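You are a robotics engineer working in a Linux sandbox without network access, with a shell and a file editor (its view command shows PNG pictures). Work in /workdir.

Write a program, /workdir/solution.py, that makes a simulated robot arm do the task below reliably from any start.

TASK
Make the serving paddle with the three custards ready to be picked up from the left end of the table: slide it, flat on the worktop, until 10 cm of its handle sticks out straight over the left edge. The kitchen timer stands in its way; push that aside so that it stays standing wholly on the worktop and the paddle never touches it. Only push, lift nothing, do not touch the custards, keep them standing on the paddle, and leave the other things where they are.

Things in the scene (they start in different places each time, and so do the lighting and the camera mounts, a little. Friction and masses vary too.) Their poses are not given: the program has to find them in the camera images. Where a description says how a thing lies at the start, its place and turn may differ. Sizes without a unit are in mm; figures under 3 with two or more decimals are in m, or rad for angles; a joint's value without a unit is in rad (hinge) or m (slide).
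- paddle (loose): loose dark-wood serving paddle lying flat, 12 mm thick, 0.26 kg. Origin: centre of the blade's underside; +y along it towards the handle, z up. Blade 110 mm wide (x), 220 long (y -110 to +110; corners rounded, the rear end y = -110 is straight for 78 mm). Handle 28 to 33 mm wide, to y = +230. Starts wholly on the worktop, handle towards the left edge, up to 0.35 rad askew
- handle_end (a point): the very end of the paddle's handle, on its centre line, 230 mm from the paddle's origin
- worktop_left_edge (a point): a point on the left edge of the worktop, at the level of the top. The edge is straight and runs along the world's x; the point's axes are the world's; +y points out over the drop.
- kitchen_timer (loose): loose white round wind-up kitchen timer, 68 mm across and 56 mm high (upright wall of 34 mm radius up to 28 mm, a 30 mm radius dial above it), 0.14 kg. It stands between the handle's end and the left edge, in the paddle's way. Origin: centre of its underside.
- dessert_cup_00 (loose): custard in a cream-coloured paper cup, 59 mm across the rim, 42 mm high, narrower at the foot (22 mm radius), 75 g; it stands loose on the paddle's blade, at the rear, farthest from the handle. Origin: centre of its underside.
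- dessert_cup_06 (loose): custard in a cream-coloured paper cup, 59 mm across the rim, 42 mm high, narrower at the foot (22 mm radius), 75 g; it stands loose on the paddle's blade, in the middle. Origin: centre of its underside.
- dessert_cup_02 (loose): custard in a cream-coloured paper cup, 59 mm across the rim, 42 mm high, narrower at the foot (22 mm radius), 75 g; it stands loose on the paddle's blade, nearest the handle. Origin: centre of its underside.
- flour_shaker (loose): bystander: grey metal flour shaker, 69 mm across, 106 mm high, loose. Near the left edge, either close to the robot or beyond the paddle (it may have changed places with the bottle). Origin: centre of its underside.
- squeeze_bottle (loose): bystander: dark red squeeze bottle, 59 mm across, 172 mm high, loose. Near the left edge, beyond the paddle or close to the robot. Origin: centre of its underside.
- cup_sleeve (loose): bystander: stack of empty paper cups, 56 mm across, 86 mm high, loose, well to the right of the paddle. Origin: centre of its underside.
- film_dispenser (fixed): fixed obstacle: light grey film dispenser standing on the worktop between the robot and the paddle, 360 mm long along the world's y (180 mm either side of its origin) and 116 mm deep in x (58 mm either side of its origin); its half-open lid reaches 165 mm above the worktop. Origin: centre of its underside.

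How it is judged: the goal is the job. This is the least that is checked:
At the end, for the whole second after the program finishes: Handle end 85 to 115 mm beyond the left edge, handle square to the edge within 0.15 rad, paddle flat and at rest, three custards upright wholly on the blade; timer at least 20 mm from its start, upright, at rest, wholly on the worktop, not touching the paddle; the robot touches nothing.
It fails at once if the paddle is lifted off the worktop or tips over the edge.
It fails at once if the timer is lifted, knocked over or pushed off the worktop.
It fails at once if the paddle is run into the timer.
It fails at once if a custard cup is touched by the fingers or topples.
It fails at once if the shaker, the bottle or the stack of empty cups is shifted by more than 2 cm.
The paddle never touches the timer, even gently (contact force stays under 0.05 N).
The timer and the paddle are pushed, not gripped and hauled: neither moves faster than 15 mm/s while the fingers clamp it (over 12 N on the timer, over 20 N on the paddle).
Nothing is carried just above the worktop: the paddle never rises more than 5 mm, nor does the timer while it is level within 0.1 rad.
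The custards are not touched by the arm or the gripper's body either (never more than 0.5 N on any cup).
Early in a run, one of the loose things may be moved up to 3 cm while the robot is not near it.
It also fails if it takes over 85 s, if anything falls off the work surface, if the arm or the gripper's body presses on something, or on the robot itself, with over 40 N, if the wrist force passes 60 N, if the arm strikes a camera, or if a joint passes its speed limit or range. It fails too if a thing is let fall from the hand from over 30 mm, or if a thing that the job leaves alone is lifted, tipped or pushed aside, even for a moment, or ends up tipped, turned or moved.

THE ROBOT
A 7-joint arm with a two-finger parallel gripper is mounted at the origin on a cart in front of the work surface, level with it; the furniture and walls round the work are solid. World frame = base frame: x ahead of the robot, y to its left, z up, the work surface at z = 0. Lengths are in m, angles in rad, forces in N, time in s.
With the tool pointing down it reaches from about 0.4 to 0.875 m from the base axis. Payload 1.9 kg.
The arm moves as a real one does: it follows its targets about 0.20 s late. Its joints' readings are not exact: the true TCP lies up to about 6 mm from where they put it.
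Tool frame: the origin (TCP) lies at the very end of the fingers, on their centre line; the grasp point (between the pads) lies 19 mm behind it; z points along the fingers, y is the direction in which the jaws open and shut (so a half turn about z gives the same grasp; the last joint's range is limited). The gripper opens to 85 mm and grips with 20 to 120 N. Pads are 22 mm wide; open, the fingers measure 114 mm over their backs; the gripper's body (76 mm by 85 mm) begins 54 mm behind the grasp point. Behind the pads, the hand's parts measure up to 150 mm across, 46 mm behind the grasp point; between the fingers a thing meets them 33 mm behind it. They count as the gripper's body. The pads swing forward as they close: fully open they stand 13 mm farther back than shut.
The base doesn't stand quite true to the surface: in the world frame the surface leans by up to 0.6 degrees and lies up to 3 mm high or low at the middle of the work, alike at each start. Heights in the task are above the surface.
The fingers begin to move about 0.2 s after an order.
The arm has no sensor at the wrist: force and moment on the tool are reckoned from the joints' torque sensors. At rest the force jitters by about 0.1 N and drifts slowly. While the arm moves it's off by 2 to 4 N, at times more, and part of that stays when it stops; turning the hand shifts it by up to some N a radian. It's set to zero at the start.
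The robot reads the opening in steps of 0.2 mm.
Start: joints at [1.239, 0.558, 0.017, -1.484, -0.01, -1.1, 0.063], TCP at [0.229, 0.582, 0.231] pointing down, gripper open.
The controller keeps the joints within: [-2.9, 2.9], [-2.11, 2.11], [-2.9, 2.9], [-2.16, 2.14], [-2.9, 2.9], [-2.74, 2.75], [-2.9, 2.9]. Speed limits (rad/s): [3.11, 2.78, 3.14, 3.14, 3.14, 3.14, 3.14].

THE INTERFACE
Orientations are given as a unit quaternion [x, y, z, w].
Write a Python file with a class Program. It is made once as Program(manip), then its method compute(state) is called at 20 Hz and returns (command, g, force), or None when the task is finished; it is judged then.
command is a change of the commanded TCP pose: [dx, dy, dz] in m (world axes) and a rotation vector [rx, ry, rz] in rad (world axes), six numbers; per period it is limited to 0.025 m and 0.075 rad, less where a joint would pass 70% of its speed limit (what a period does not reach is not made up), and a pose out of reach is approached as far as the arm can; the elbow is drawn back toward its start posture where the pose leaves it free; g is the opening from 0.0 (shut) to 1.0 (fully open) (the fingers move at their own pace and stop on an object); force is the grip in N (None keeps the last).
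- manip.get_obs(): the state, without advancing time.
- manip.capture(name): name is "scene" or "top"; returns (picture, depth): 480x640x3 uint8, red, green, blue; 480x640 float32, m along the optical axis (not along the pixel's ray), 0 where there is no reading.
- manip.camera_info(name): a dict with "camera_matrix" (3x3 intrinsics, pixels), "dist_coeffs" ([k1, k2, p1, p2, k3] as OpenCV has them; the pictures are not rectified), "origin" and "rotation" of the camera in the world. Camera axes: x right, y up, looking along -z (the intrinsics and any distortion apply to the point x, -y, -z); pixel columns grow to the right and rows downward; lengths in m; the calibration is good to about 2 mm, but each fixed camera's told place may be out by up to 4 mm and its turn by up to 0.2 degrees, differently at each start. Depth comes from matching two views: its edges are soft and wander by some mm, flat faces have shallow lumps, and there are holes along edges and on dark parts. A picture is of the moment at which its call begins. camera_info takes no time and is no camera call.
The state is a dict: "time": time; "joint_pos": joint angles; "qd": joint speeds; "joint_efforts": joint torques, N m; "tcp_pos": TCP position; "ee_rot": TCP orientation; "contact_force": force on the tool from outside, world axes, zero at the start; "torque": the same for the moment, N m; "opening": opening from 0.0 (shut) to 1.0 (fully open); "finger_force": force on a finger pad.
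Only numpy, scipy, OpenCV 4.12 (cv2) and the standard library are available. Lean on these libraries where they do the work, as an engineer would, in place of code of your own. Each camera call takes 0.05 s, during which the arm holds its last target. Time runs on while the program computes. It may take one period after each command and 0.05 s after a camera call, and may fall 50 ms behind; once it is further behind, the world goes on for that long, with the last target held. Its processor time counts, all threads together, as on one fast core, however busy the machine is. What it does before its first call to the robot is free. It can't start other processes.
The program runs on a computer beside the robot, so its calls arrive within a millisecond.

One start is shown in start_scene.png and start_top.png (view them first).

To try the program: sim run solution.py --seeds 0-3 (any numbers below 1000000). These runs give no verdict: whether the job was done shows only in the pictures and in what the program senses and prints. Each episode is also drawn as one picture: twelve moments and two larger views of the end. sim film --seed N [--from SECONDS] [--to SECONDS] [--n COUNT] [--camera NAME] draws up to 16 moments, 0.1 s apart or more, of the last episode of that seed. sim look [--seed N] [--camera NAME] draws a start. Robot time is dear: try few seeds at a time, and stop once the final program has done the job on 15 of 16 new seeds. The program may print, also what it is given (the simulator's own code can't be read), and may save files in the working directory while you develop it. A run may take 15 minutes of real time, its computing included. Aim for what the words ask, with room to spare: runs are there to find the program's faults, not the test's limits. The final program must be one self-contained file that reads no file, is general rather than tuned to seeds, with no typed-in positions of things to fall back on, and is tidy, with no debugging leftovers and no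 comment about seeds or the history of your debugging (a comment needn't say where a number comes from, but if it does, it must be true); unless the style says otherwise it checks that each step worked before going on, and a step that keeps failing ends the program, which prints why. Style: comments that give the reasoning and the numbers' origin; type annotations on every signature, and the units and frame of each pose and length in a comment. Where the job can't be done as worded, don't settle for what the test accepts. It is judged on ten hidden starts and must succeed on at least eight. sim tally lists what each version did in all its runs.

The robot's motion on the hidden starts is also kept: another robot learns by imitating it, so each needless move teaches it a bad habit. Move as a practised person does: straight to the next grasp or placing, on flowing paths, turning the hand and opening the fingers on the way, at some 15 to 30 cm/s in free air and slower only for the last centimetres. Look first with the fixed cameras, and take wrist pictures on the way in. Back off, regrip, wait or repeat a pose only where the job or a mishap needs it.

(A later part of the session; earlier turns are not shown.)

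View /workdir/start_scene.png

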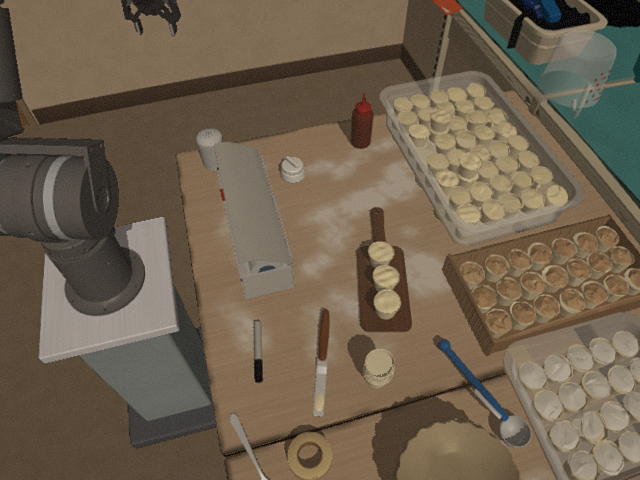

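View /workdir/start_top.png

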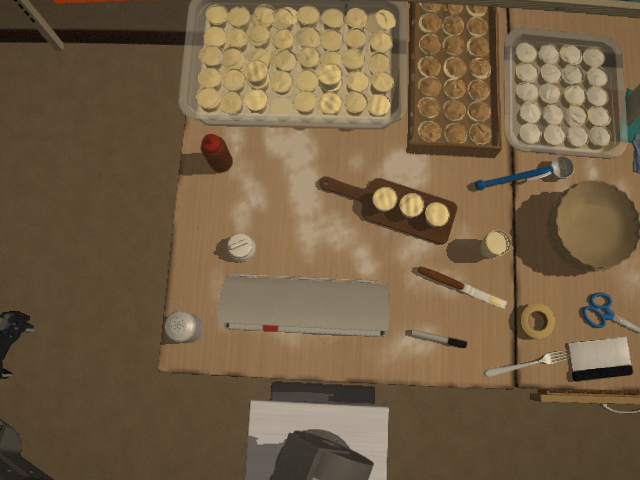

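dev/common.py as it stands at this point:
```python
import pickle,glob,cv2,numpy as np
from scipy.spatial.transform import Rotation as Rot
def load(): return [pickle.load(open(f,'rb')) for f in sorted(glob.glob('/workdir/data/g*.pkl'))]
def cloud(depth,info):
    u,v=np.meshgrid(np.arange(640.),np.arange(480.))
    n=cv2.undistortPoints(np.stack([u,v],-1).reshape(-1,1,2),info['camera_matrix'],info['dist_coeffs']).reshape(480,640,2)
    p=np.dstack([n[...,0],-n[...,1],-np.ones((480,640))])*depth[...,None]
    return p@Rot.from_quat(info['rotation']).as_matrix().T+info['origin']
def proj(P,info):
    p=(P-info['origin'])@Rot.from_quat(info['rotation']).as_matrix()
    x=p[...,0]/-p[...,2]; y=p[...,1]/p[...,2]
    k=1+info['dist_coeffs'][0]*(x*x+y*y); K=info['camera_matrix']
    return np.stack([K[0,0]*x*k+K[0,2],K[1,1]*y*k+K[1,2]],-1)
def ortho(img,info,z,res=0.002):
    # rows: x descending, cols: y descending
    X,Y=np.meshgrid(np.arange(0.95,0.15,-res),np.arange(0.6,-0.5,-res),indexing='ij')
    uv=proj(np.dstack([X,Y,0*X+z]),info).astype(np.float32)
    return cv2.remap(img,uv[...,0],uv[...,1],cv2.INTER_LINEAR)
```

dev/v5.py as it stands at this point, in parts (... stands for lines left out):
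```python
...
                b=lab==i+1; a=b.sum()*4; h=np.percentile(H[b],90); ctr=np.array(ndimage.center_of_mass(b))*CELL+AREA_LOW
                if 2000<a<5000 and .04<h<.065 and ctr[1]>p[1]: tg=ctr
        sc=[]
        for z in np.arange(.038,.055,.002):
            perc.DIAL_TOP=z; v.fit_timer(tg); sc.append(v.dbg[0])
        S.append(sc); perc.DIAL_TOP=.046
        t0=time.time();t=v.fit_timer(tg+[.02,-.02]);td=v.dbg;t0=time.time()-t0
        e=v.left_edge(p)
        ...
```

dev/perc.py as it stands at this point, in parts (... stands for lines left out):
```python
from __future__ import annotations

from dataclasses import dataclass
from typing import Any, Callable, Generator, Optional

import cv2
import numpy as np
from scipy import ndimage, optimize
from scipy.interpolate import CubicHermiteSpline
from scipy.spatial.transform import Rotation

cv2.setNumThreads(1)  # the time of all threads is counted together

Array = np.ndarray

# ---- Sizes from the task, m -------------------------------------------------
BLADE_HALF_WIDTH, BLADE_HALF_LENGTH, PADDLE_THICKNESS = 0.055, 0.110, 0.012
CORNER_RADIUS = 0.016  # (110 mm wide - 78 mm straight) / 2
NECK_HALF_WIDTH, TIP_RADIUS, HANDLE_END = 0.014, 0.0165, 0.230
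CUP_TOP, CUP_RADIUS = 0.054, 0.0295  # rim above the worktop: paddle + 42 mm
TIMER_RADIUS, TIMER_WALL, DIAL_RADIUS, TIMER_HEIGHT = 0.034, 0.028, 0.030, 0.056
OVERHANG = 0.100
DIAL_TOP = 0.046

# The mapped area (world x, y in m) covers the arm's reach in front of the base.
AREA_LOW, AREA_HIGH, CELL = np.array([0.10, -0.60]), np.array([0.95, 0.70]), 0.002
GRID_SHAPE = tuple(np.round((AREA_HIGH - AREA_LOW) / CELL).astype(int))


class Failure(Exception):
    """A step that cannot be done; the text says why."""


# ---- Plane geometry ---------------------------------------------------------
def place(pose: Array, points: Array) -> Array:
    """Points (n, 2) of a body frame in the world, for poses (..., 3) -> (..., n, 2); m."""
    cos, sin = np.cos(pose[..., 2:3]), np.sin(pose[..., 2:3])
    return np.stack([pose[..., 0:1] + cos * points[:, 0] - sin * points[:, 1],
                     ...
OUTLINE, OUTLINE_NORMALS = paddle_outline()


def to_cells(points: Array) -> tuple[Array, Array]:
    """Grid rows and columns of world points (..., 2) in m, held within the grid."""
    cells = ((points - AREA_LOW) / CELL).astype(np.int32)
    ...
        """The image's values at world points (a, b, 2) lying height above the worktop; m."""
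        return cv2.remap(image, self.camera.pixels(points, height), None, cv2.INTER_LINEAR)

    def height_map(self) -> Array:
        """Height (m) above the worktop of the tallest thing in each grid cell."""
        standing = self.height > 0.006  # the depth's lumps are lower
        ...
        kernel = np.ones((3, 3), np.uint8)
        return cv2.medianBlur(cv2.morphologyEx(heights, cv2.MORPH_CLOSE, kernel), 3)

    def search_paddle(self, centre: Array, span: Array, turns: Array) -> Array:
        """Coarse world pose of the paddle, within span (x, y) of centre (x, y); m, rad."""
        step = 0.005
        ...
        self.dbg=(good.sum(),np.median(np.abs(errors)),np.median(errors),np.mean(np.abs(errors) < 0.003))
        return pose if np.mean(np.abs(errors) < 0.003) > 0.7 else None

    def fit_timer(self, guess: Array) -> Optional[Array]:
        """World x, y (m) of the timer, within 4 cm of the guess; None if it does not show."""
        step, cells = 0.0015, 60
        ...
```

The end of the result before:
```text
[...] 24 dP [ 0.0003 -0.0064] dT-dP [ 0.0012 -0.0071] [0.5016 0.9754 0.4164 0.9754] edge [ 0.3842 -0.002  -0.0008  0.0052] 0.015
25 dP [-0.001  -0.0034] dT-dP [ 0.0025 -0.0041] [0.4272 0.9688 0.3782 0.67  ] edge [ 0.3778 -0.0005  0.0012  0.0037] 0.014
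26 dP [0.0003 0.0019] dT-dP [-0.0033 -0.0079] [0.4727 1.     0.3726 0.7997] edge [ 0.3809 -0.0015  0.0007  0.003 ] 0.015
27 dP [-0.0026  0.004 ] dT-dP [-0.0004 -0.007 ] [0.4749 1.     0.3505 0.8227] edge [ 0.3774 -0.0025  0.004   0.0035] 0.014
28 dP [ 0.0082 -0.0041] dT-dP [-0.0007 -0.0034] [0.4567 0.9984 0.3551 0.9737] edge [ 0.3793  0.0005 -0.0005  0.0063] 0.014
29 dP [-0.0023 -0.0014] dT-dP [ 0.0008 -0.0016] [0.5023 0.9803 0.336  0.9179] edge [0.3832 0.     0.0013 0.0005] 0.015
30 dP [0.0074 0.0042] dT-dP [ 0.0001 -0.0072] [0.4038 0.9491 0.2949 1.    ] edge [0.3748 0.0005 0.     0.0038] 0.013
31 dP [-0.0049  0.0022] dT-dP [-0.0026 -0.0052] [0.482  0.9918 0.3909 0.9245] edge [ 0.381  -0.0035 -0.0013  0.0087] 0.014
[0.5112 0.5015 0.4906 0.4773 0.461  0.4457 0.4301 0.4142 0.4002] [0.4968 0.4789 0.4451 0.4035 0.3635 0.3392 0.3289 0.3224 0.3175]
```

```bash
cd /workdir; sed -i 's/np.arange(.038,.055,.002)/np.arange(.030,.045,.002)/; s/perc.DIAL_TOP=.046/perc.DIAL_TOP=.038/; s/(.03,.046)/(.03,.038)/' dev/v5.py; python3 dev/v5.py | cut -c1-100 | tail -18
```

View /workdir/pics/o.png

```text
15 dP [ 0.001  -0.0015] dT-dP [ 0.002  -0.0015] [0.5128 0.9622 0.4356 0.9934] edge [ 0.3815 -0.0015 
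16 dP [0.0033 0.0017] dT-dP [-0.0003  0.0013] [0.5055 1.     0.4589 0.9901] edge [ 0.3801  0.0045  0
17 dP [ 0.002  -0.0052] dT-dP [-0.0005  0.0007] [0.4673 0.931  0.4654 0.9951] edge [0.3812 0.     0.
18 dP [-0.0065 -0.0049] dT-dP [-0.001  -0.0011] [0.4778 0.9984 0.4672 0.9737] edge [ 0.3822 -0.001  
19 dP [0.0044 0.0065] dT-dP [ 0.0001 -0.0005] [0.5476 0.9836 0.5653 1.    ] edge [ 0.3757 -0.002  -0
20 dP [0.0009 0.003 ] dT-dP [0.0021 0.003 ] [0.4757 0.9819 0.4534 0.8539] edge [ 0.3753 -0.0005 -0.0
21 dP [-0.0018  0.0027] dT-dP [-0.0012  0.0003] [0.5068 0.9228 0.4921 0.9376] edge [ 0.3841 -0.     
22 dP [-0.0029  0.0046] dT-dP [-0.0001 -0.0031] [0.541  0.9885 0.5451 1.    ] edge [ 0.3774 -0.0035 
23 dP [-0.0017  0.0037] dT-dP [-0.0028  0.0038] [0.5003 0.9688 0.4773 1.    ] edge [ 0.3765 -0.001  
24 dP [ 0.0003 -0.0064] dT-dP [-0.0003 -0.0011] [0.5171 0.9737 0.5506 0.9737] edge [ 0.3842 -0.002  
25 dP [-0.001  -0.0034] dT-dP [0.0025 0.0034] [0.4938 0.9622 0.4995 0.6683] edge [ 0.3778 -0.0005  0
26 dP [0.0003 0.0019] dT-dP [-0.0018 -0.0004] [0.5295 1.     0.5276 0.798 ] edge [ 0.3809 -0.0015  0
27 dP [-0.0026  0.004 ] dT-dP [ 0.0011 -0.001 ] [0.5198 1.     0.5237 0.8013] edge [ 0.3774 -0.0025 
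28 dP [ 0.0082 -0.0041] dT-dP [-0.0007  0.0026] [0.4967 1.     0.5182 0.9737] edge [ 0.3793  0.0005 
29 dP [-0.0023 -0.0014] dT-dP [ 0.0008 -0.0001] [0.5508 0.9836 0.4761 0.9655] edge [0.3832 0.     0.
30 dP [0.0074 0.0042] dT-dP [0.0001 0.0003] [0.4748 0.9507 0.443  1.    ] edge [0.3748 0.0005 0.    
31 dP [-0.0049  0.0022] dT-dP [-0.0026 -0.0007] [0.5193 0.9967 0.5086 0.9278] edge [ 0.381  -0.0035 
[0.5226 0.5234 0.5215 0.5178 0.5112 0.5015 0.4906 0.4773] [0.4465 0.4805 0.4989 0.5024 0.4968 0.4789
```

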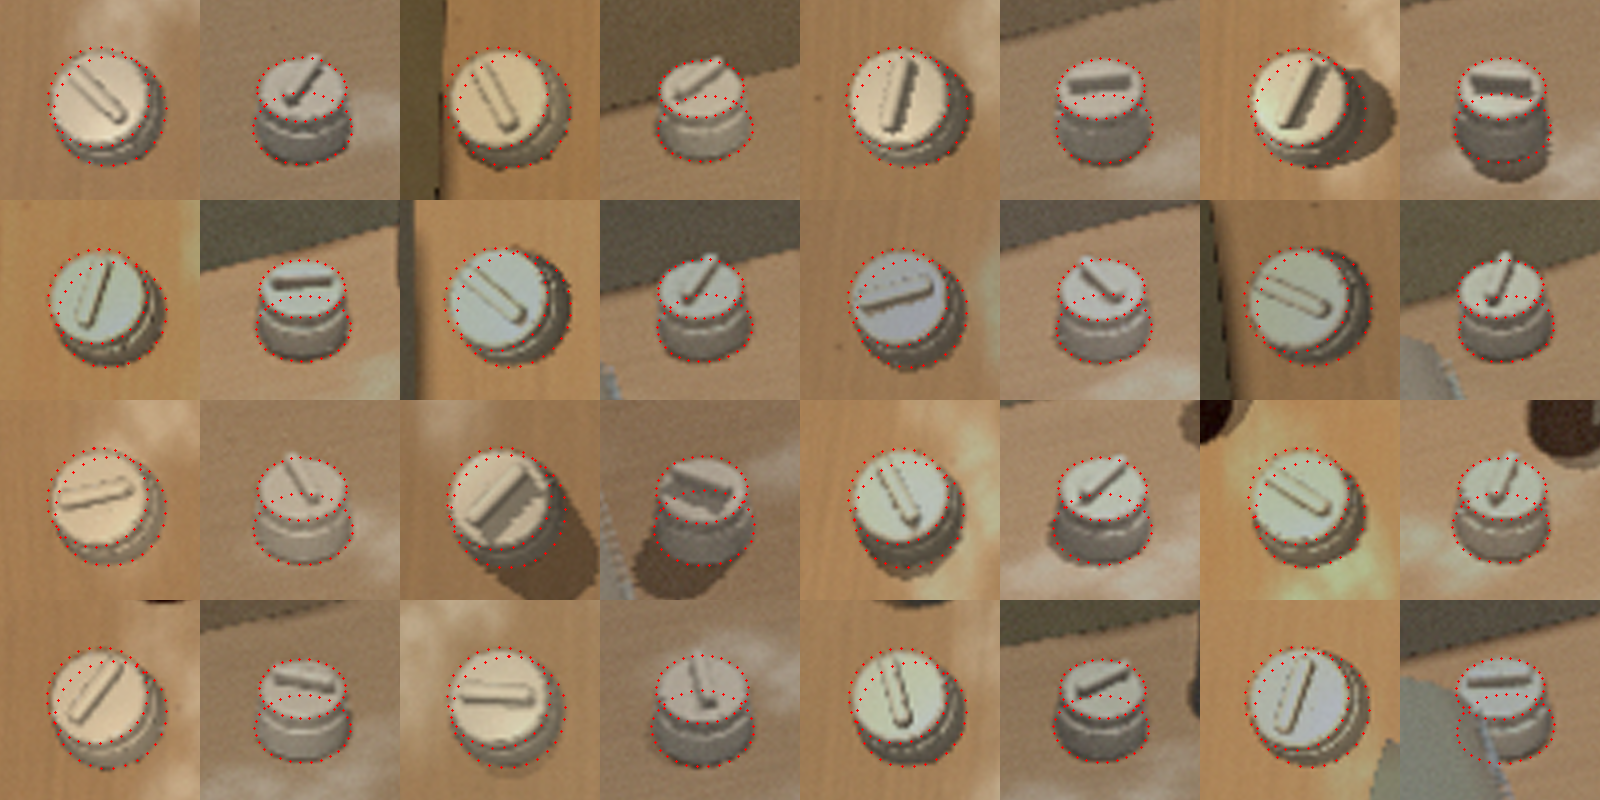

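```bash
cd /workdir; python3 - <<'E'
s=open('dev/perc.py').read()
import re
s=re.sub(r"\n *self\.dbg=.*","",s)
s=s.replace("OVERHANG = 0.100\nDIAL_TOP = 0.046\n",'''DIAL_TOP = 0.038  # the dial's rim, below its grip bar; fitted to pictures
OVERHANG = 0.100
TALLEST = 0.190  # above the bottle (172 mm) there is only the robot
FULL_OPENING, PAD_HALF_WIDTH = 0.085, 0.011

# ---- How the pushes are made, m ---------------------------------------------
# Both things are pushed with the sides of two parted fingers, which steers them.
PADDLE_OPENING = 0.050  # both pads stay on the 78 mm straight end if 10 mm off centre
TIMER_OPENING = 0.036  # the round wall nests between the pads, 32 degrees to either side
TIMER_NEST = PAD_HALF_WIDTH + np.sqrt(TIMER_RADIUS ** 2 - (TIMER_OPENING / 2) ** 2)  # TCP to centre
PADDLE_NEST = PAD_HALF_WIDTH + BLADE_HALF_LENGTH  # TCP to the paddle's origin
STAND_OFF = 0.014  # gap on coming down; the cameras and the arm together err by up to 10 mm
TIMER_PUSH_HEIGHT = 0.012  # TCP; on the 28 mm wall, and clear of the worktop, despite those errors
PADDLE_PUSH_HEIGHT = 0.004  # fingertips above the worktop, once they have felt it
# A paddle pushed from behind turns about an "axle" c^2 / d ahead of its centre of
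# friction (c: 75 to 120 mm, the spread of its support; d: 120 mm back to the
# fingers). Steering about that point keeps the load even on the two fingers.
AXLE = 0.070
# A line from a rear corner's centre to the centre of friction (about 10 mm ahead of
# the origin) lies at this angle to the paddle; a push along it does not turn it.
CORNER_ANGLE = np.arctan2(BLADE_HALF_WIDTH - CORNER_RADIUS, BLADE_HALF_LENGTH - CORNER_RADIUS + 0.010)

# ---- Motion -----------------------------------------------------------------
FREE_SPEED, PUSH_SPEED, MEET_SPEED, FEEL_SPEED = 0.28, 0.09, 0.04, 0.012  # m/s
TURN_SPEED = 1.1  # rad/s; the controller allows 1.5
ACCELERATION = 0.6  # m/s^2; far below the 3 m/s^2 or so at which a cup would slide
PERIOD, LAG = 0.05, 0.20  # s
TOUCH_FORCE, BLOCKED_FORCE = 6.0, 30.0  # N; the reading is off by up to 4 N in motion
ATTEMPTS = 3
''')
s=s.replace("""Array = np.ndarray
""","""Array = np.ndarray
Command = tuple[Array, float, float]  # pose change, opening 0..1, grip in N
Steps = Generator[Command, None, Any]
""")
s=s.replace('''class Failure(Exception):
    """A step that cannot be done; the text says why."""
''','''class Failure(Exception):
    """The job cannot go on; the text says why."""


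class Mishap(Exception):
    """A step went wrong in a way that another try may mend; the text says how."""
''')
s=s.replace("def to_cells(",'''def cell_centres(rows: Array, columns: Array) -> Array:
    """World points (..., 2) in m at the middle of grid cells."""
    return AREA_LOW + (np.stack([rows, columns], -1) + 0.5) * CELL


def to_cells(''')
i=s.index("    def height_map"); j=s.index("    def search_paddle")
s=s[:i]+'''    def height_map(self, tcp: Array, axis: Array) -> Array:
        """Height (m) of the tallest thing in each cell, less the hand at tcp (world, m; unit axis)."""
        height = np.nan_to_num(self.height)
        rows, columns = np.nonzero(height > 0.008)
        points, heights = self.points[rows, columns], height[rows, columns]
        behind = (tcp - points) @ axis
        off_axis = np.sum((tcp - points) ** 2, 1) - behind ** 2
        robot = np.zeros(height.shape, np.uint8)
        robot[rows, columns] = (heights > TALLEST) | ((behind > -0.015) & (off_axis < 0.09 ** 2))
        # Soft depth edges leave a skirt of false, low points round every tall thing.
        wide = np.ones((11, 11), np.uint8)
        keep = (heights > 0.6 * cv2.dilate(height, wide)[rows, columns])
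        keep &= cv2.dilate(robot, wide, iterations=2)[rows, columns] == 0
        keep &= np.all((points[:, :2] > AREA_LOW) & (points[:, :2] < AREA_HIGH), 1)
        grid = np.zeros(GRID_SHAPE, np.float32)
        np.maximum.at(grid, to_cells(points[keep, :2]), heights[keep])
        # Close the gaps between pixels, then drop lone stray readings.
        return cv2.medianBlur(cv2.morphologyEx(grid, cv2.MORPH_CLOSE, np.ones((3, 3), np.uint8)), 3)

'''+s[j:]
head='''"""Push the kitchen timer aside, then slide the paddle until its handle overhangs the left edge.

Lengths are in m and angles in rad, in the world (base) frame unless a comment says otherwise.
  pose       (x, y, turn): turn is about world z; at turn 0 the body's +y is the world's +y.
  hand pose  (x, y, turn, height, lean, opening): the TCP, its height taken above the worktop.
             The jaws open along the pose's x and push along its y; lean tips the wrist
             towards its +x; opening is the gap between the pads.
"""
'''
s=head+s+'''

# ---- What is known of the worktop ---------------------------------------------
class Scene:
    """The paddle, the timer, the edge and a height map of everything else."""

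    def __init__(self, top: Camera, side: Camera, tcp: Array, axis: Array) -> None:
        """Survey from both cameras, the hand being at tcp (world, m) along the unit axis."""
        self.top, self.side = top, side
        views = [top.first_look(), side.first_look()]
        # The search covers the arm's reach, and the 0.35 rad the paddle may lie askew.
        guess = views[0].search_paddle(np.array([0.62, 0]), np.array([0.24, 0.42]), np.arange(-0.48, 0.5, 0.04))
        poses = [view.find_paddle(guess) for view in views]
        if poses[0] is None:
            raise Failure("the paddle does not show in the top picture")
        # Each camera is some mm out, independently: move both to their mean.
        self.paddle = np.mean([pose for pose in poses if pose is not None], 0)  # world pose
        for view, pose in zip(views, poses):
            if pose is not None:
                shift = self.paddle[:2] - pose[:2]
                view.camera.origin[:2] += shift
                view.points[..., :2] += shift
        self.edge = views[0].left_edge(self.paddle)  # world y, m
        heights = views[0].height_map(tcp, axis)
        self.timer = self.pick_timer(views[0], heights)  # world x, y, m
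        self.heights = self.others(heights)  # m, per grid cell

    def pick_timer(self, view: View, heights: Array) -> Array:
        """World x, y (m) of the free-standing round thing of the timer's size, left of the paddle."""
        labels, count = ndimage.label(heights > TIMER_WALL)
        found = []
        for label, box in enumerate(ndimage.find_objects(labels), 1):
            rows, columns = np.nonzero(labels[box] == label)
            centre = cell_centres(rows + box[0].start, columns + box[1].start).mean(0)
            radius = CELL * np.sqrt(len(rows) / np.pi)
            top = heights[box][rows, columns].max()
            if (0.020 < radius < 0.042 and DIAL_TOP < top < TIMER_HEIGHT + 0.012
                    and centre[1] > self.paddle[1] and paddle_distance(into_frame(self.paddle, centre)) > 0.015):
                found.append(centre)
        for centre in sorted(found, key=lambda centre: abs(centre[0] - self.paddle[0])):
            timer = view.fit_timer(centre)
            if timer is not None:
                return timer
        raise Failure("the timer does not show in the top picture")

    def others(self, heights: Array) -> Array:
        """The height map (m) without the paddle, the timer and the depth's lumps."""
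        rows, columns = np.nonzero(heights)
        points, values = cell_centres(rows, columns), heights[rows, columns]
        own = (paddle_distance(into_frame(self.paddle, points)) < 0.014) & (values < CUP_TOP + 0.012)
        own |= (np.linalg.norm(points - self.timer, axis=1) < TIMER_RADIUS + 0.016) & (values < TIMER_HEIGHT + 0.012)
        heights[rows[own], columns[own]] = 0
        # Lumps stay under 12 mm; low tools lying about rise above that somewhere.
        labels, count = ndimage.label(heights > 0)
        real = np.bincount(labels[heights > 0.012], minlength=count + 1) >= 12
        return heights * real[labels]

    def refresh(self, camera: Camera, tcp: Array, axis: Array) -> tuple[bool, bool, bool]:
        """Look again (hand as in __init__). Returns: paddle seen, timer seen, anything moved."""
        view = camera.look()
        paddle, timer = view.find_paddle(self.paddle), view.fit_timer(self.timer)
        moved = False
        if paddle is not None and np.abs(place(paddle, OUTLINE) - place(self.paddle, OUTLINE)).max() > 0.005:
            self.paddle, moved = paddle, True
        if timer is not None and np.linalg.norm(timer - self.timer) > 0.006:
            self.timer, moved = timer, True
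        # A bystander has moved if something tall stands well outside all that is mapped.
        heights = self.others(view.height_map(tcp, axis))
        known = cv2.dilate((self.heights > 0).astype(np.uint8), np.ones((9, 9), np.uint8))
        rows, columns = np.nonzero((heights > CUP_TOP + 0.012) & (known == 0))
        novel = cell_centres(rows, columns)
        novel = novel[np.abs(novel[:, 0] - self.paddle[0]) < 0.2]  # only near the lane does it matter
        self.dbg = len(novel)
        if len(novel) > 30:
            # Forget the cells that the camera now sees through.
            rows, columns = np.nonzero(self.heights)
            level = 0.7 * self.heights[rows, columns]
            u, v = np.round(camera.pixels(cell_centres(rows, columns), level)).astype(int).T
            gone = view.height[np.clip(v, 0, 479), np.clip(u, 0, 639)] < 0.3 * level
            self.heights[rows[gone], columns[gone]] = 0
            self.heights, moved = np.maximum(self.heights, heights), True
        return paddle is not None, timer is not None, moved

    def surface(self, points: Array) -> Array:
        """World z (m) of the worktop under world points (..., 2)."""
        return (self.top.surface(points) + self.side.surface(points)) / 2

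    def room(self, paddle: Optional[Array] = None, timer: Optional[Array] = None) -> Room:
        """The free room, with the paddle (world pose) and the timer (world x, y) in it if given."""
        heights = self.heights.copy()
        for centre, is_paddle in ((paddle, True), (timer, False)):
            if centre is None:
                continue
            reach = HANDLE_END if is_paddle else TIMER_RADIUS
            rows, columns = to_cells(centre[:2] + np.array([[-reach], [reach]]))
            box = np.s_[rows[0]:rows[1] + 1, columns[0]:columns[1] + 1]
            points = cell_centres(*np.mgrid[box])
            if is_paddle:
                local = into_frame(centre, points)
                # The cups' rims keep about 10 mm inside the blade's outline.
                cups = box_distance(local, BLADE_HALF_WIDTH - 0.010, BLADE_HALF_LENGTH - 0.010, CUP_RADIUS)
                shape = np.select([cups < 0, paddle_distance(local) < 0], [CUP_TOP, PADDLE_THICKNESS])
            else:
                shape = TIMER_HEIGHT * (np.linalg.norm(points - centre, axis=-1) < TIMER_RADIUS)
            heights[box] = np.maximum(heights[box], shape)
        return Room(heights)


def hand_points(hands: Array) -> Array:
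    """Points (..., n, 3) round the hand at hand poses (..., 6): world x, y and height; m."""
    # Level slices: height above the TCP, half width, its growth with the opening, half depth.
    slices = np.array([[0.000, 0.0145, 0.5, 0.012],  # fingers: 114 mm over their backs when open
                       [0.048, 0.0325, 0.5, 0.020],  # their links: 150 mm across when open
                       [0.073, 0.0650, 0.1, 0.020],  # the links' roots, which hardly fold in
                       [0.073, 0.0425, 0.0, 0.038],  # body: 85 by 76 mm
                       [0.150, 0.0500, 0.0, 0.050]])  # wrist
    corners = np.array([[-1, -1], [-1, 1], [1, -1], [1, 1], [0, -1], [0, 1], [-1, 0], [1, 0]])
    up, width, growth, depth = np.repeat(slices, len(corners), 0).T
    side, front = np.tile(corners, (len(slices), 1)).T
    x, y, turn, height, lean, opening = np.moveaxis(hands[..., None], -2, 0)
    across = side * (width + growth * opening)
    across, up = across * np.cos(lean) + up * np.sin(lean), up * np.cos(lean) - across * np.sin(lean)
    along = front * depth
    return np.stack([x + across * np.cos(turn) - along * np.sin(turn),
                     y + across * np.sin(turn) + along * np.cos(turn), height + up], -1)


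class Room:
    """Sideways distance to the nearest thing, for each cell at a ladder of heights."""

    LEVELS = np.array([0, 0.03, 0.048, 0.072, 0.09, 0.12, 0.15, 0.18, 0.23])  # m above the worktop

    def __init__(self, heights: Array) -> None:
        # Depth rounds off tops and misses thin tips, so things count as somewhat taller than seen.
        limits = np.maximum(0.8 * self.LEVELS - 0.012, 0)
        self.distance = CELL * np.stack([
            cv2.distanceTransform((heights <= limit).astype(np.uint8), cv2.DIST_L2, 5) for limit in limits])

    def on_worktop(self, points: Array) -> Array:
        """Clearance (m) of world points (..., 2) on the worktop."""
        return self.distance[0][to_cells(points)]

    def hand(self, hands: Array) -> Array:
        """Clearance (m) of the hand at hand poses (..., 6)."""
        points = hand_points(hands)
        level = np.searchsorted(self.LEVELS[1:], points[..., 2])
        return self.distance[(level, *to_cells(points[..., :2]))].min(-1)


# ---- Planning -----------------------------------------------------------------
def hands_at(poses: Array, height: float, opening: float, lean: float = 0.0) -> Array:
    """Hand poses (..., 6) from poses (..., 3) and the rest; m, rad."""
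    rest = np.broadcast_to([height, lean, opening], poses.shape)
    return np.concatenate([poses, rest], -1)


def crowding(clearance: Array, least: float, ample: float) -> Array:
    """Cost of a clearance (m): 0 when ample, 1 at the least allowed, endless below it."""
    short = np.maximum(ample - clearance, 0) / (ample - least)
    return np.where(short > 1, np.inf, short ** 2)


def reach_cost(hands: Array) -> Array:
    """Cost of hand poses (..., 6) near the ends of the arm's reach of 0.4 to 0.875 m."""
    wrist_shift = 0.3 * np.sin(hands[..., 4])  # m; the wrist is about 0.3 m above the TCP
    radius = np.hypot(hands[..., 0] + wrist_shift * np.cos(hands[..., 2]),
                      hands[..., 1] + wrist_shift * np.sin(hands[..., 2]))
    return crowding(np.minimum(radius - 0.4, 0.875 - radius), 0.010, 0.040)


def rear_start(paddle: Array) -> Array:
    """Hand poses (..., 6) at which the fingers come down behind paddles at world poses (..., 3)."""
    return hands_at(ahead(paddle, -PADDLE_NEST - STAND_OFF), PADDLE_PUSH_HEIGHT, PADDLE_OPENING)


@dataclass
class Stroke:
    """A straight push."""
    start: Array  # hand pose, STAND_OFF short of the thing
    travel: float  # m that the hand moves on from there, along the pose's +y
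    result: Array  # world pose (paddle) or x, y (timer) at which the thing is left


def plan_nudge(scene: Scene, room: Room) -> Optional[Stroke]:
    """A short push on a rear corner, if something leaves no room for the hand behind the paddle."""
    if room.hand(rear_start(scene.paddle)) >= 0.009:
        return None
    best_cost, best = np.inf, None
    corner = np.array([[BLADE_HALF_WIDTH - CORNER_RADIUS, CORNER_RADIUS - BLADE_HALF_LENGTH]])
    lengths = np.arange(0.02, 0.10, 0.01)
    for side in (-1, 1):
        line = np.append(place(scene.paddle, corner * [side, 1])[0], scene.paddle[2] + side * CORNER_ANGLE)
        results = scene.paddle + ahead(line, lengths) - line
        after = (crowding(room.hand(rear_start(results)), 0.009, 0.025) + 3 * lengths
                 + crowding(room.on_worktop(place(results, OUTLINE)).min(-1), 0.004, 0.025))
        index = int(after.argmin())
        start = ahead(line, -CORNER_RADIUS - PAD_HALF_WIDTH - STAND_OFF)
        travel = lengths[index] + STAND_OFF
        for lean in (0, 0.15, 0.3, 0.45):  # leaning outwards takes the gripper's body out of the way
            hands = hands_at(ahead(start, np.linspace(0, travel, 6)), PADDLE_PUSH_HEIGHT, 0, side * lean)
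            cost = after[index] + 2 * crowding(room.hand(hands).min(), 0.002, 0.025) + reach_cost(hands).max() + lean
            if cost < best_cost:
                best_cost, best = cost, Stroke(hands[0], travel, results[index])
    if best is None:
        raise Failure("there is no room for the fingers behind the paddle")
    return best


def plan_lanes(paddle: Array, edge: float, room: Room) -> tuple[Array, Array]:
    """Ways (k, n, 3) of the paddle, from its world pose to the goal at edge (y, m), and their costs."""
    axle = ahead(paddle, AXLE)
    length = edge + OVERHANG - HANDLE_END + AXLE - axle[1]
    if length < 0.005:
        raise Failure("the paddle is too far out to be steered to its place")
    run = np.linspace(0, length, 30)
    # Steer at a fixed rate (rad/m) to a cruising turn, and back to square just before the end.
    rate, cruise = (grid.reshape(-1, 1) for grid in np.meshgrid([1.0, 1.6, 2.3, 3.0, 3.8], np.linspace(-0.36, 0.36, 19)))
    steered = rate * np.maximum(run - 0.005, 0)
    limit = rate * np.maximum(length - 0.010 - run, 0) + 0.02
    turn = paddle[2] + np.clip(cruise - paddle[2], -steered, steered)
    possible = abs(paddle[2]) <= limit[:, 0] + 0.03
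    turn = np.clip(turn, 0.02 - limit, limit - 0.02)
    turn[:, 0] = paddle[2]
    x = axle[0] - integrate.cumulative_trapezoid(np.tan(turn), run, initial=0)
    lanes = ahead(np.stack([x, np.broadcast_to(axle[1] + run, x.shape), turn], -1), -AXLE)
    hands = hands_at(ahead(lanes, -PADDLE_NEST), PADDLE_PUSH_HEIGHT, PADDLE_OPENING)
    # The first centimetres' clearance is not the lane's doing, and is asked less of.
    excused = 0.015 * np.clip(1 - run / 0.06, 0, 1)
    cost = (2 * crowding((room.on_worktop(place(lanes, OUTLINE[::3])).min(-1) + excused).min(-1), 0.005, 0.035)
            + 2 * crowding((room.hand(hands) + excused).min(-1), 0.005, 0.030) + reach_cost(hands).max(-1)
            + 0.3 * (rate[:, 0] / 3) ** 3 + 0.4 * np.abs(np.diff(turn)).sum(-1))
    usable = possible & np.isfinite(cost)
    if not usable.any():
        raise Failure("there is no free lane for the paddle")
    return lanes[usable], cost[usable]


def passing_gap(lanes: Array, timers: Array) -> Array:
    """Least gap (k, m) in m between the paddle on lanes (k, n, 3) and timers at world points (m, 2)."""
    return paddle_distance(into_frame(lanes[:, :, None], timers)).min(1) - TIMER_RADIUS


def plan_timer(scene: Scene, origin: Array) -> Stroke:
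    """The straight push that best clears a lane and leaves the timer well away from origin (x, y, m)."""
    room, crowded = scene.room(), scene.room(paddle=scene.paddle)
    nudge = plan_nudge(scene, room)
    lanes, lane_costs = plan_lanes(scene.paddle if nudge is None else nudge.result, scene.edge, room)
    # Of the lanes that end in the same centimetre, the cheapest is enough.
    order = lane_costs.argsort()
    order = order[np.unique(np.round(lanes[order, -1, 0], 2), return_index=True)[1]]
    lanes, lane_costs = lanes[order], lane_costs[order]

    turns, lengths = np.linspace(-np.pi, np.pi, 48, endpoint=False), np.arange(0, 0.25, 0.01)
    lines = np.column_stack([np.tile(scene.timer, (len(turns), 1)), turns])[:, None]
    timers = ahead(lines, lengths)[..., :2]
    starts = hands_at(ahead(lines, -TIMER_NEST - STAND_OFF), TIMER_PUSH_HEIGHT, TIMER_OPENING)
    hands = hands_at(ahead(lines, lengths - TIMER_NEST), TIMER_PUSH_HEIGHT, TIMER_OPENING)
    # Clearances on the way to each stopping place; the timer's at its start is not the push's doing.
    timer_gap = crowded.on_worktop(timers) - TIMER_RADIUS
    excused = np.maximum(0.015 - timer_gap[:, :1], 0) * np.clip(1 - lengths / 0.05, 0, 1)
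    timer_way = np.minimum.accumulate(timer_gap + excused, 1)
    hand_way = np.minimum(np.minimum.accumulate(crowded.hand(hands), 1), crowded.hand(starts))
    cost = (2 * crowding(timer_way, 0.006, 0.025) + 2 * crowding(hand_way, 0.005, 0.025)
            + crowding(timer_gap, 0.008, 0.030) + reach_cost(hands) + reach_cost(starts)
            + 2 * crowding(scene.edge - timers[..., 1] - TIMER_RADIUS, 0.014, 0.040)
            + crowding(np.linalg.norm(timers - origin, axis=-1), 0.034, 0.050) + 2.5 * lengths)
    cost[:, :2] = np.inf  # a push shorter than 2 cm is lost in the errors
    usable = np.isfinite(cost)
    if usable.any():
        passing = 2 * crowding(passing_gap(lanes, timers[usable]), 0.016, 0.045)
        cost[usable] += (passing + lane_costs[:, None]).min(0)
    turn, length = np.unravel_index(cost.argmin(), cost.shape)
    if not np.isfinite(cost[turn, length]):
        raise Failure("there is no free way to push the timer clear of the paddle's lane")
    scene.dbg2 = dict(cost=cost.min(), tw=timer_way[turn, length], hw=hand_way[turn, length])
    return Stroke(starts[turn, 0], lengths[length] + STAND_OFF, timers[turn, length])


def choose_lane(scene: Scene, paddle: Array, room: Room) -> Optional[Array]:
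    """The best way (n, 3) from the world pose paddle past the timer; None if the timer blocks all."""
    lanes, costs = plan_lanes(paddle, scene.edge, room)
    costs = costs + 2 * crowding(passing_gap(lanes, scene.timer[None])[:, 0], 0.010, 0.045)
    return lanes[costs.argmin()] if np.isfinite(costs.min()) else None


def nearest_equal(hands: Array, present: Array) -> Array:
    """The hand poses (n, 6), or the same turned by half turns, whichever suits the wrist and present."""
    best_cost, best = np.inf, hands
    for half_turns in range(-2, 3):
        option = hands * [1, 1, 1, 1, (-1) ** abs(half_turns), 1] + [0, 0, half_turns * np.pi, 0, 0, 0]
        # The last joint is about 0 with the jaws across the arm, and stops at 2.9 rad.
        wrist = np.abs(option[:, 2] - np.arctan2(option[:, 1], option[:, 0]) + np.pi / 2).max()
        cost = abs(option[0, 2] - present[2]) + 100 * max(wrist - 2.6, 0)
        if cost < best_cost:
            best_cost, best = cost, option
    return best


def plan_transit(start: Array, goal: Array, room: Room) -> Array:
    """The shortest clear arch (n, 6) between two hand poses, which ends straight down."""
    t = np.linspace(0, 1, 31)
    weights = np.column_stack([(1 - t) ** 3, 3 * t * (1 - t) ** 2, 3 * t ** 2 * (1 - t), t ** 3])
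    up = np.eye(6)[3]
    span = goal[:2] - start[:2]
    sideways = np.append([-span[1], span[0]], np.zeros(4))
    aloft = start[3] > TALLEST
    paths = []
    for rise, drop, arch, swerve in itertools.product(
            (0,) if aloft else (0, 0.03, 0.06, 0.11, 0.19), (0.02, 0.05, 0.08, 0.13, 0.19),
            (0.01, 0.05, 0.10), (0, -0.12, 0.12)):
        first, last = start + rise * up, goal + drop * up
        leaving = first + (last - first) / 3 * (1 - up) if aloft else first + arch * up
        curve = weights @ np.array([first, leaving, last + arch * up, last])
        curve += swerve * np.sin(np.pi * weights[:, 2:].sum(1, keepdims=True)) * sideways
        paths.append(np.vstack([start, curve, goal]))
    paths = np.array(paths)
    lengths = np.linalg.norm(np.diff(paths[..., [0, 1, 3]], axis=1), axis=-1).sum(1)
    # Full clearance is asked for everywhere but right by the two ends.
    ends = room.hand(np.array([start, goal])) - 0.003
    for batch in np.array_split(lengths.argsort(), 5):
        away = [np.linalg.norm(paths[batch, :, :2] - end[:2], axis=-1) for end in (start, goal)]
        needed = np.minimum(np.minimum(ends[0] + 0.4 * away[0], ends[1] + 0.4 * away[1]), 0.030)
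        clear = np.all(room.hand(paths[batch]) >= needed, 1)
        if clear.any():
            return paths[batch[clear.argmax()]]
    raise Failure("there is no free way for the hand")
'''
s=s.replace("from scipy import ndimage, optimize\nfrom scipy.interpolate import CubicHermiteSpline\n","from scipy import integrate, ndimage\n").replace("from dataclasses","import itertools\nfrom dataclasses")
s=s.replace('''    def fit_timer(''','''    def find_paddle(self, guess: Array) -> Optional[Array]:
        """World pose of the paddle, within 4 cm and 0.3 rad of the guess; None if too little shows."""
        pose = self.fit_paddle(guess)
        if pose is not None and np.abs(place(pose, OUTLINE) - place(guess, OUTLINE)).max() < 0.004:
            return pose
        return self.fit_paddle(self.search_paddle(guess[:2], np.full(2, 0.04), guess[2] + np.arange(-0.32, 0.33, 0.04)))

    def fit_timer(''')
open('dev/part1.py','w').write(s)
E
cat > dev/v6.py <<'E'
import sys,time,importlib
from common import *
sys.path.insert(0,'/workdir')
S=importlib.import_module(sys.argv[1] if len(sys.argv)>1 else 'part1'); globals().update(vars(S))
np.set_printoptions(precision=3,suppress=True,linewidth=200)
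class M:
    def __init__(s,d): s.d=d
    def camera_info(s,n): return s.d[n+'_info']
    def capture(s,n): return s.d[n][0]
def px(p): return ((np.array([.5,.87])-p[...,1::-1])/.0025).round().astype(np.int32)
def draw(sc,st,nd,lane,trs=()):
    im=cv2.applyColorMap(np.clip(sc.heights/.18*255,0,255).astype(np.uint8),cv2.COLORMAP_TURBO)
    X,Y=np.meshgrid(np.arange(.87,.25,-.0025),np.arange(.5,-.55,-.0025),indexing='ij')
    im=im[to_cells(np.dstack([X,Y]))].copy()
    cv2.line(im,px(np.array([.2,sc.edge])).tolist(),px(np.array([.9,sc.edge])).tolist(),(255,255,255))
    def hand(h,c):
        P=hand_points(h)[:,:2].reshape(-1,8,2)
        for k in(0,2,3): cv2.polylines(im,[px(P[k][[0,1,3,2]])],1,c)
    if lane is not None:
      for p in lane[::4].tolist()+[lane[-1]]:
        for q in px(place(np.array(p),OUTLINE)): cv2.circle(im,q.tolist(),0,(150,150,150))
      hand(rear_start(lane[0]),(0,255,0))
    for q in px(place(sc.paddle,OUTLINE)): cv2.circle(im,q.tolist(),1,(0,128,255))
    if st is not None:
      cv2.circle(im,px(st.t0).tolist(),14,(255,255,255));cv2.circle(im,px(st.result).tolist(),14,(0,255,255)); hand(st.start,(0,255,0))
    if nd: hand(nd.start,(255,0,255))
    for t in trs: cv2.polylines(im,[px(t)],0,(255,255,0))
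    return im
if __name__=='__main__' or True:
  pass
def main():
  D=load();o=[]
  for k,d in enumerate(D):
    m=M(d); t0=time.time(); tcp=d['state']['tcp_pos']; ax=np.array([0,0,-1.])
    sc=Scene(Camera(m,'top'),Camera(m,'scene'),tcp,ax); t1=time.time()
    r=[sc.refresh(sc.side,tcp,ax),getattr(sc,'dbg',0)]; t2=time.time()
    st=nd=lane=None;trs=[]
    try:
        st=plan_timer(sc,sc.timer); t3=time.time(); st.t0=sc.timer
        h0=np.array([.229,.582,-.375,.231,0,.085]); g=nearest_equal(st.start[None],h0)[0]
        trs.append(plan_transit(h0,g,sc.room(sc.paddle,sc.timer)))
        sc.timer=st.result; t4=time.time(); room=sc.room(); nd=plan_nudge(sc,room)
        lane=choose_lane(sc,nd.result if nd else sc.paddle,room)
        e=g.copy(); e[:2]=ahead(st.start[:3],st.travel-.01)[:2]; e[3]+=.01
        trs.append(plan_transit(e,nearest_equal((nd.start if nd else rear_start(sc.paddle))[None],e)[0],sc.room(sc.paddle,sc.timer))); t5=time.time()
        print(k,r,np.array([t1-t0,t2-t1,t3-t2,t4-t3,t5-t4]).round(2),np.array(list(getattr(sc,'dbg2',{}).values())),'trav %.2f gap %.3f lanegap %.3f rear %.3f kap %.1f zmax %.2f'%(st.travel,passing_gap(lane[None],sc.timer[None])[0,0],room.on_worktop(place(lane,OUTLINE)).min(),room.hand(rear_start(sc.paddle)),np.abs(np.diff(lane[:,2])/np.diff(ahead(lane,AXLE)[:,1])).max(),trs[1][:,3].max()),nd and (nd.start[4],nd.travel))
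    except Failure as e: print(k,'FAIL',e)
    im=draw(sc,st,nd,lane,trs); cv2.putText(im,str(k),(2,15),0,.5,(255,255,255)); o.append(im)
  cv2.imwrite('/workdir/pics/o.png',np.vstack([np.hstack(o[i:i+4]) for i in range(0,32,4)]))
if sys.argv[0].endswith('v6.py'): main()
E
python3 dev/v6.py
```

```text
0 FAIL there is no room for the fingers behind the paddle
1 [(True, True, False), 5] [0.38 0.08 0.1  0.04 0.1 ] [0.639 0.057 0.024] trav 0.19 gap 0.044 lanegap 0.046 rear 0.052 kap 1.6 zmax 0.12 None
2 [(True, True, False), 16] [0.42 0.08 0.09 0.04 0.09] [0.88  0.038 0.056] trav 0.07 gap 0.045 lanegap 0.024 rear 0.048 kap 2.3 zmax 0.11 None
3 [(True, True, False), 4] [0.38 0.08 0.09 0.04 0.1 ] [0.604 0.031 0.026] trav 0.12 gap 0.048 lanegap 0.032 rear 0.048 kap 2.3 zmax 0.11 None
4 [(True, True, False), 30] [0.37 0.07 0.09 0.04 0.1 ] [2.149 0.021 0.022] trav 0.05 gap 0.033 lanegap 0.078 rear 0.081 kap 3.8 zmax 0.12 None
5 [(True, True, False), 0] [0.36 0.09 0.09 0.04 0.09] [1.17  0.044 0.058] trav 0.07 gap 0.047 lanegap 0.033 rear 0.061 kap 3.8 zmax 0.12 None
6 [(True, True, False), 0] [0.33 0.09 0.09 0.04 0.1 ] [0.487 0.038 0.022] trav 0.15 gap 0.041 lanegap 0.048 rear 0.026 kap 1.0 zmax 0.11 None
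7 [(True, True, False), 0] [0.38 0.09 0.09 0.04 0.09] [0.246 0.058 0.066] trav 0.06 gap 0.047 lanegap 0.036 rear 0.012 kap 1.0 zmax 0.12 None
8 [(True, True, False), 1] [0.4  0.08 0.11 0.04 0.1 ] [0.41  0.035 0.059] trav 0.09 gap 0.044 lanegap 0.038 rear 0.000 kap 1.6 zmax 0.11 (np.float64(0.0), np.float64(0.064))
9 [(True, True, False), 14] [0.38 0.08 0.09 0.03 0.09] [2.547 0.015 0.014] trav 0.05 gap 0.051 lanegap 0.034 rear 0.023 kap 2.3 zmax 0.12 None
10 [(True, True, False), 14] [0.37 0.08 0.11 0.04 0.1 ] [0.314 0.034 0.034] trav 0.10 gap 0.045 lanegap 0.060 rear 0.036 kap 1.0 zmax 0.12 None
11 [(True, True, False), 0] [0.36 0.08 0.09 0.04 0.11] [1.608 0.043 0.008] trav 0.06 gap 0.071 lanegap 0.044 rear 0.073 kap 1.0 zmax 0.12 None
12 FAIL there is no free lane for the paddle
13 [(True, True, False), 18] [0.4  0.08 0.1  0.04 0.1 ] [1.05  0.031 0.034] trav 0.09 gap 0.043 lanegap 0.032 rear 0.062 kap 3.0 zmax 0.12 None
14 FAIL there is no free way to push the timer clear of the paddle's lane
15 [(True, True, False), 3] [0.26 0.05 0.07 0.04 0.08] [1.343 0.029 0.018] trav 0.05 gap 0.100 lanegap 0.032 rear 0.037 kap 3.0 zmax 0.10 None
16 [(True, True, False), 17] [0.25 0.06 0.07 0.03 0.08] [1.256 0.054 0.02 ] trav 0.22 gap 0.043 lanegap 0.024 rear 0.050 kap 1.6 zmax 0.10 None
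17 [(True, True, False), 0] [0.29 0.05 0.07 0.03 0.07] [1.476 0.018 0.018] trav 0.05 gap 0.100 lanegap 0.032 rear 0.085 kap 1.6 zmax 0.12 None
18 [(True, True, False), 7] [0.25 0.06 0.07 0.03 0.08] [2.279 0.022 0.008] trav 0.09 gap 0.033 lanegap 0.034 rear 0.030 kap 1.6 zmax 0.12 None
19 [(True, True, False), 13] [0.27 0.05 0.07 0.03 0.08] [0.837 0.028 0.02 ] trav 0.06 gap 0.037 lanegap 0.084 rear 0.082 kap 2.3 zmax 0.11 None
20 [(True, True, False), 1] [0.29 0.06 0.08 0.03 0.08] [0.162 0.058 0.026] trav 0.06 gap 0.046 lanegap 0.046 rear 0.007 kap 1.0 zmax 0.10 (np.float64(0.0), np.float64(0.044))
21 [(True, True, False), 16] [0.27 0.05 0.07 0.03 0.07] [2.37  0.032 0.029] trav 0.11 gap 0.044 lanegap 0.022 rear 0.016 kap 3.0 zmax 0.10 None
22 [(True, True, False), 0] [0.29 0.05 0.07 0.03 0.07] [0.178 0.044 0.028] trav 0.06 gap 0.047 lanegap 0.068 rear 0.084 kap 1.0 zmax 0.10 None
23 [(True, True, False), 0] [0.25 0.06 0.08 0.03 0.08] [0.901 0.046 0.02 ] trav 0.22 gap 0.042 lanegap 0.034 rear 0.064 kap 2.3 zmax 0.12 None
24 FAIL there is no free way to push the timer clear of the paddle's lane
25 [(True, True, False), 17] [0.29 0.05 0.09 0.03 0.08] [0.239 0.092 0.074] trav 0.07 gap 0.045 lanegap 0.032 rear 0.000 kap 1.0 zmax 0.13 (np.float64(-0.45), np.float64(0.08399999999999999))
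26 [(True, True, False), 1] [0.28 0.06 0.08 0.03 0.08] [0.196 0.057 0.071] trav 0.06 gap 0.082 lanegap 0.046 rear 0.017 kap 1.0 zmax 0.12 None
27 [(True, True, False), 5] [0.27 0.05 0.08 0.03 0.08] [0.591 0.035 0.024] trav 0.21 gap 0.042 lanegap 0.038 rear 0.000 kap 1.0 zmax 0.12 (np.float64(0.3), np.float64(0.05399999999999999))
28 [(True, True, False), 7] [0.27 0.05 0.07 0.03 0.07] [2.407 0.013 0.015] trav 0.05 gap 0.055 lanegap 0.038 rear 0.065 kap 1.0 zmax 0.11 None
29 FAIL there is no room for the fingers behind the paddle
30 [(True, True, False), 10] [0.34 0.07 0.07 0.04 0.08] [1.152 0.042 0.013] trav 0.14 gap 0.049 lanegap 0.037 rear 0.036 kap 1.0 zmax 0.11 None
31 [(True, True, True), 78] [0.33 0.07 0.08 0.03 0.08] [1.743 0.02  0.02 ] trav 0.06 gap 0.036 lanegap 0.026 rear 0.013 kap 1.6 zmax 0.10 None
```

View /workdir/pics/o.png

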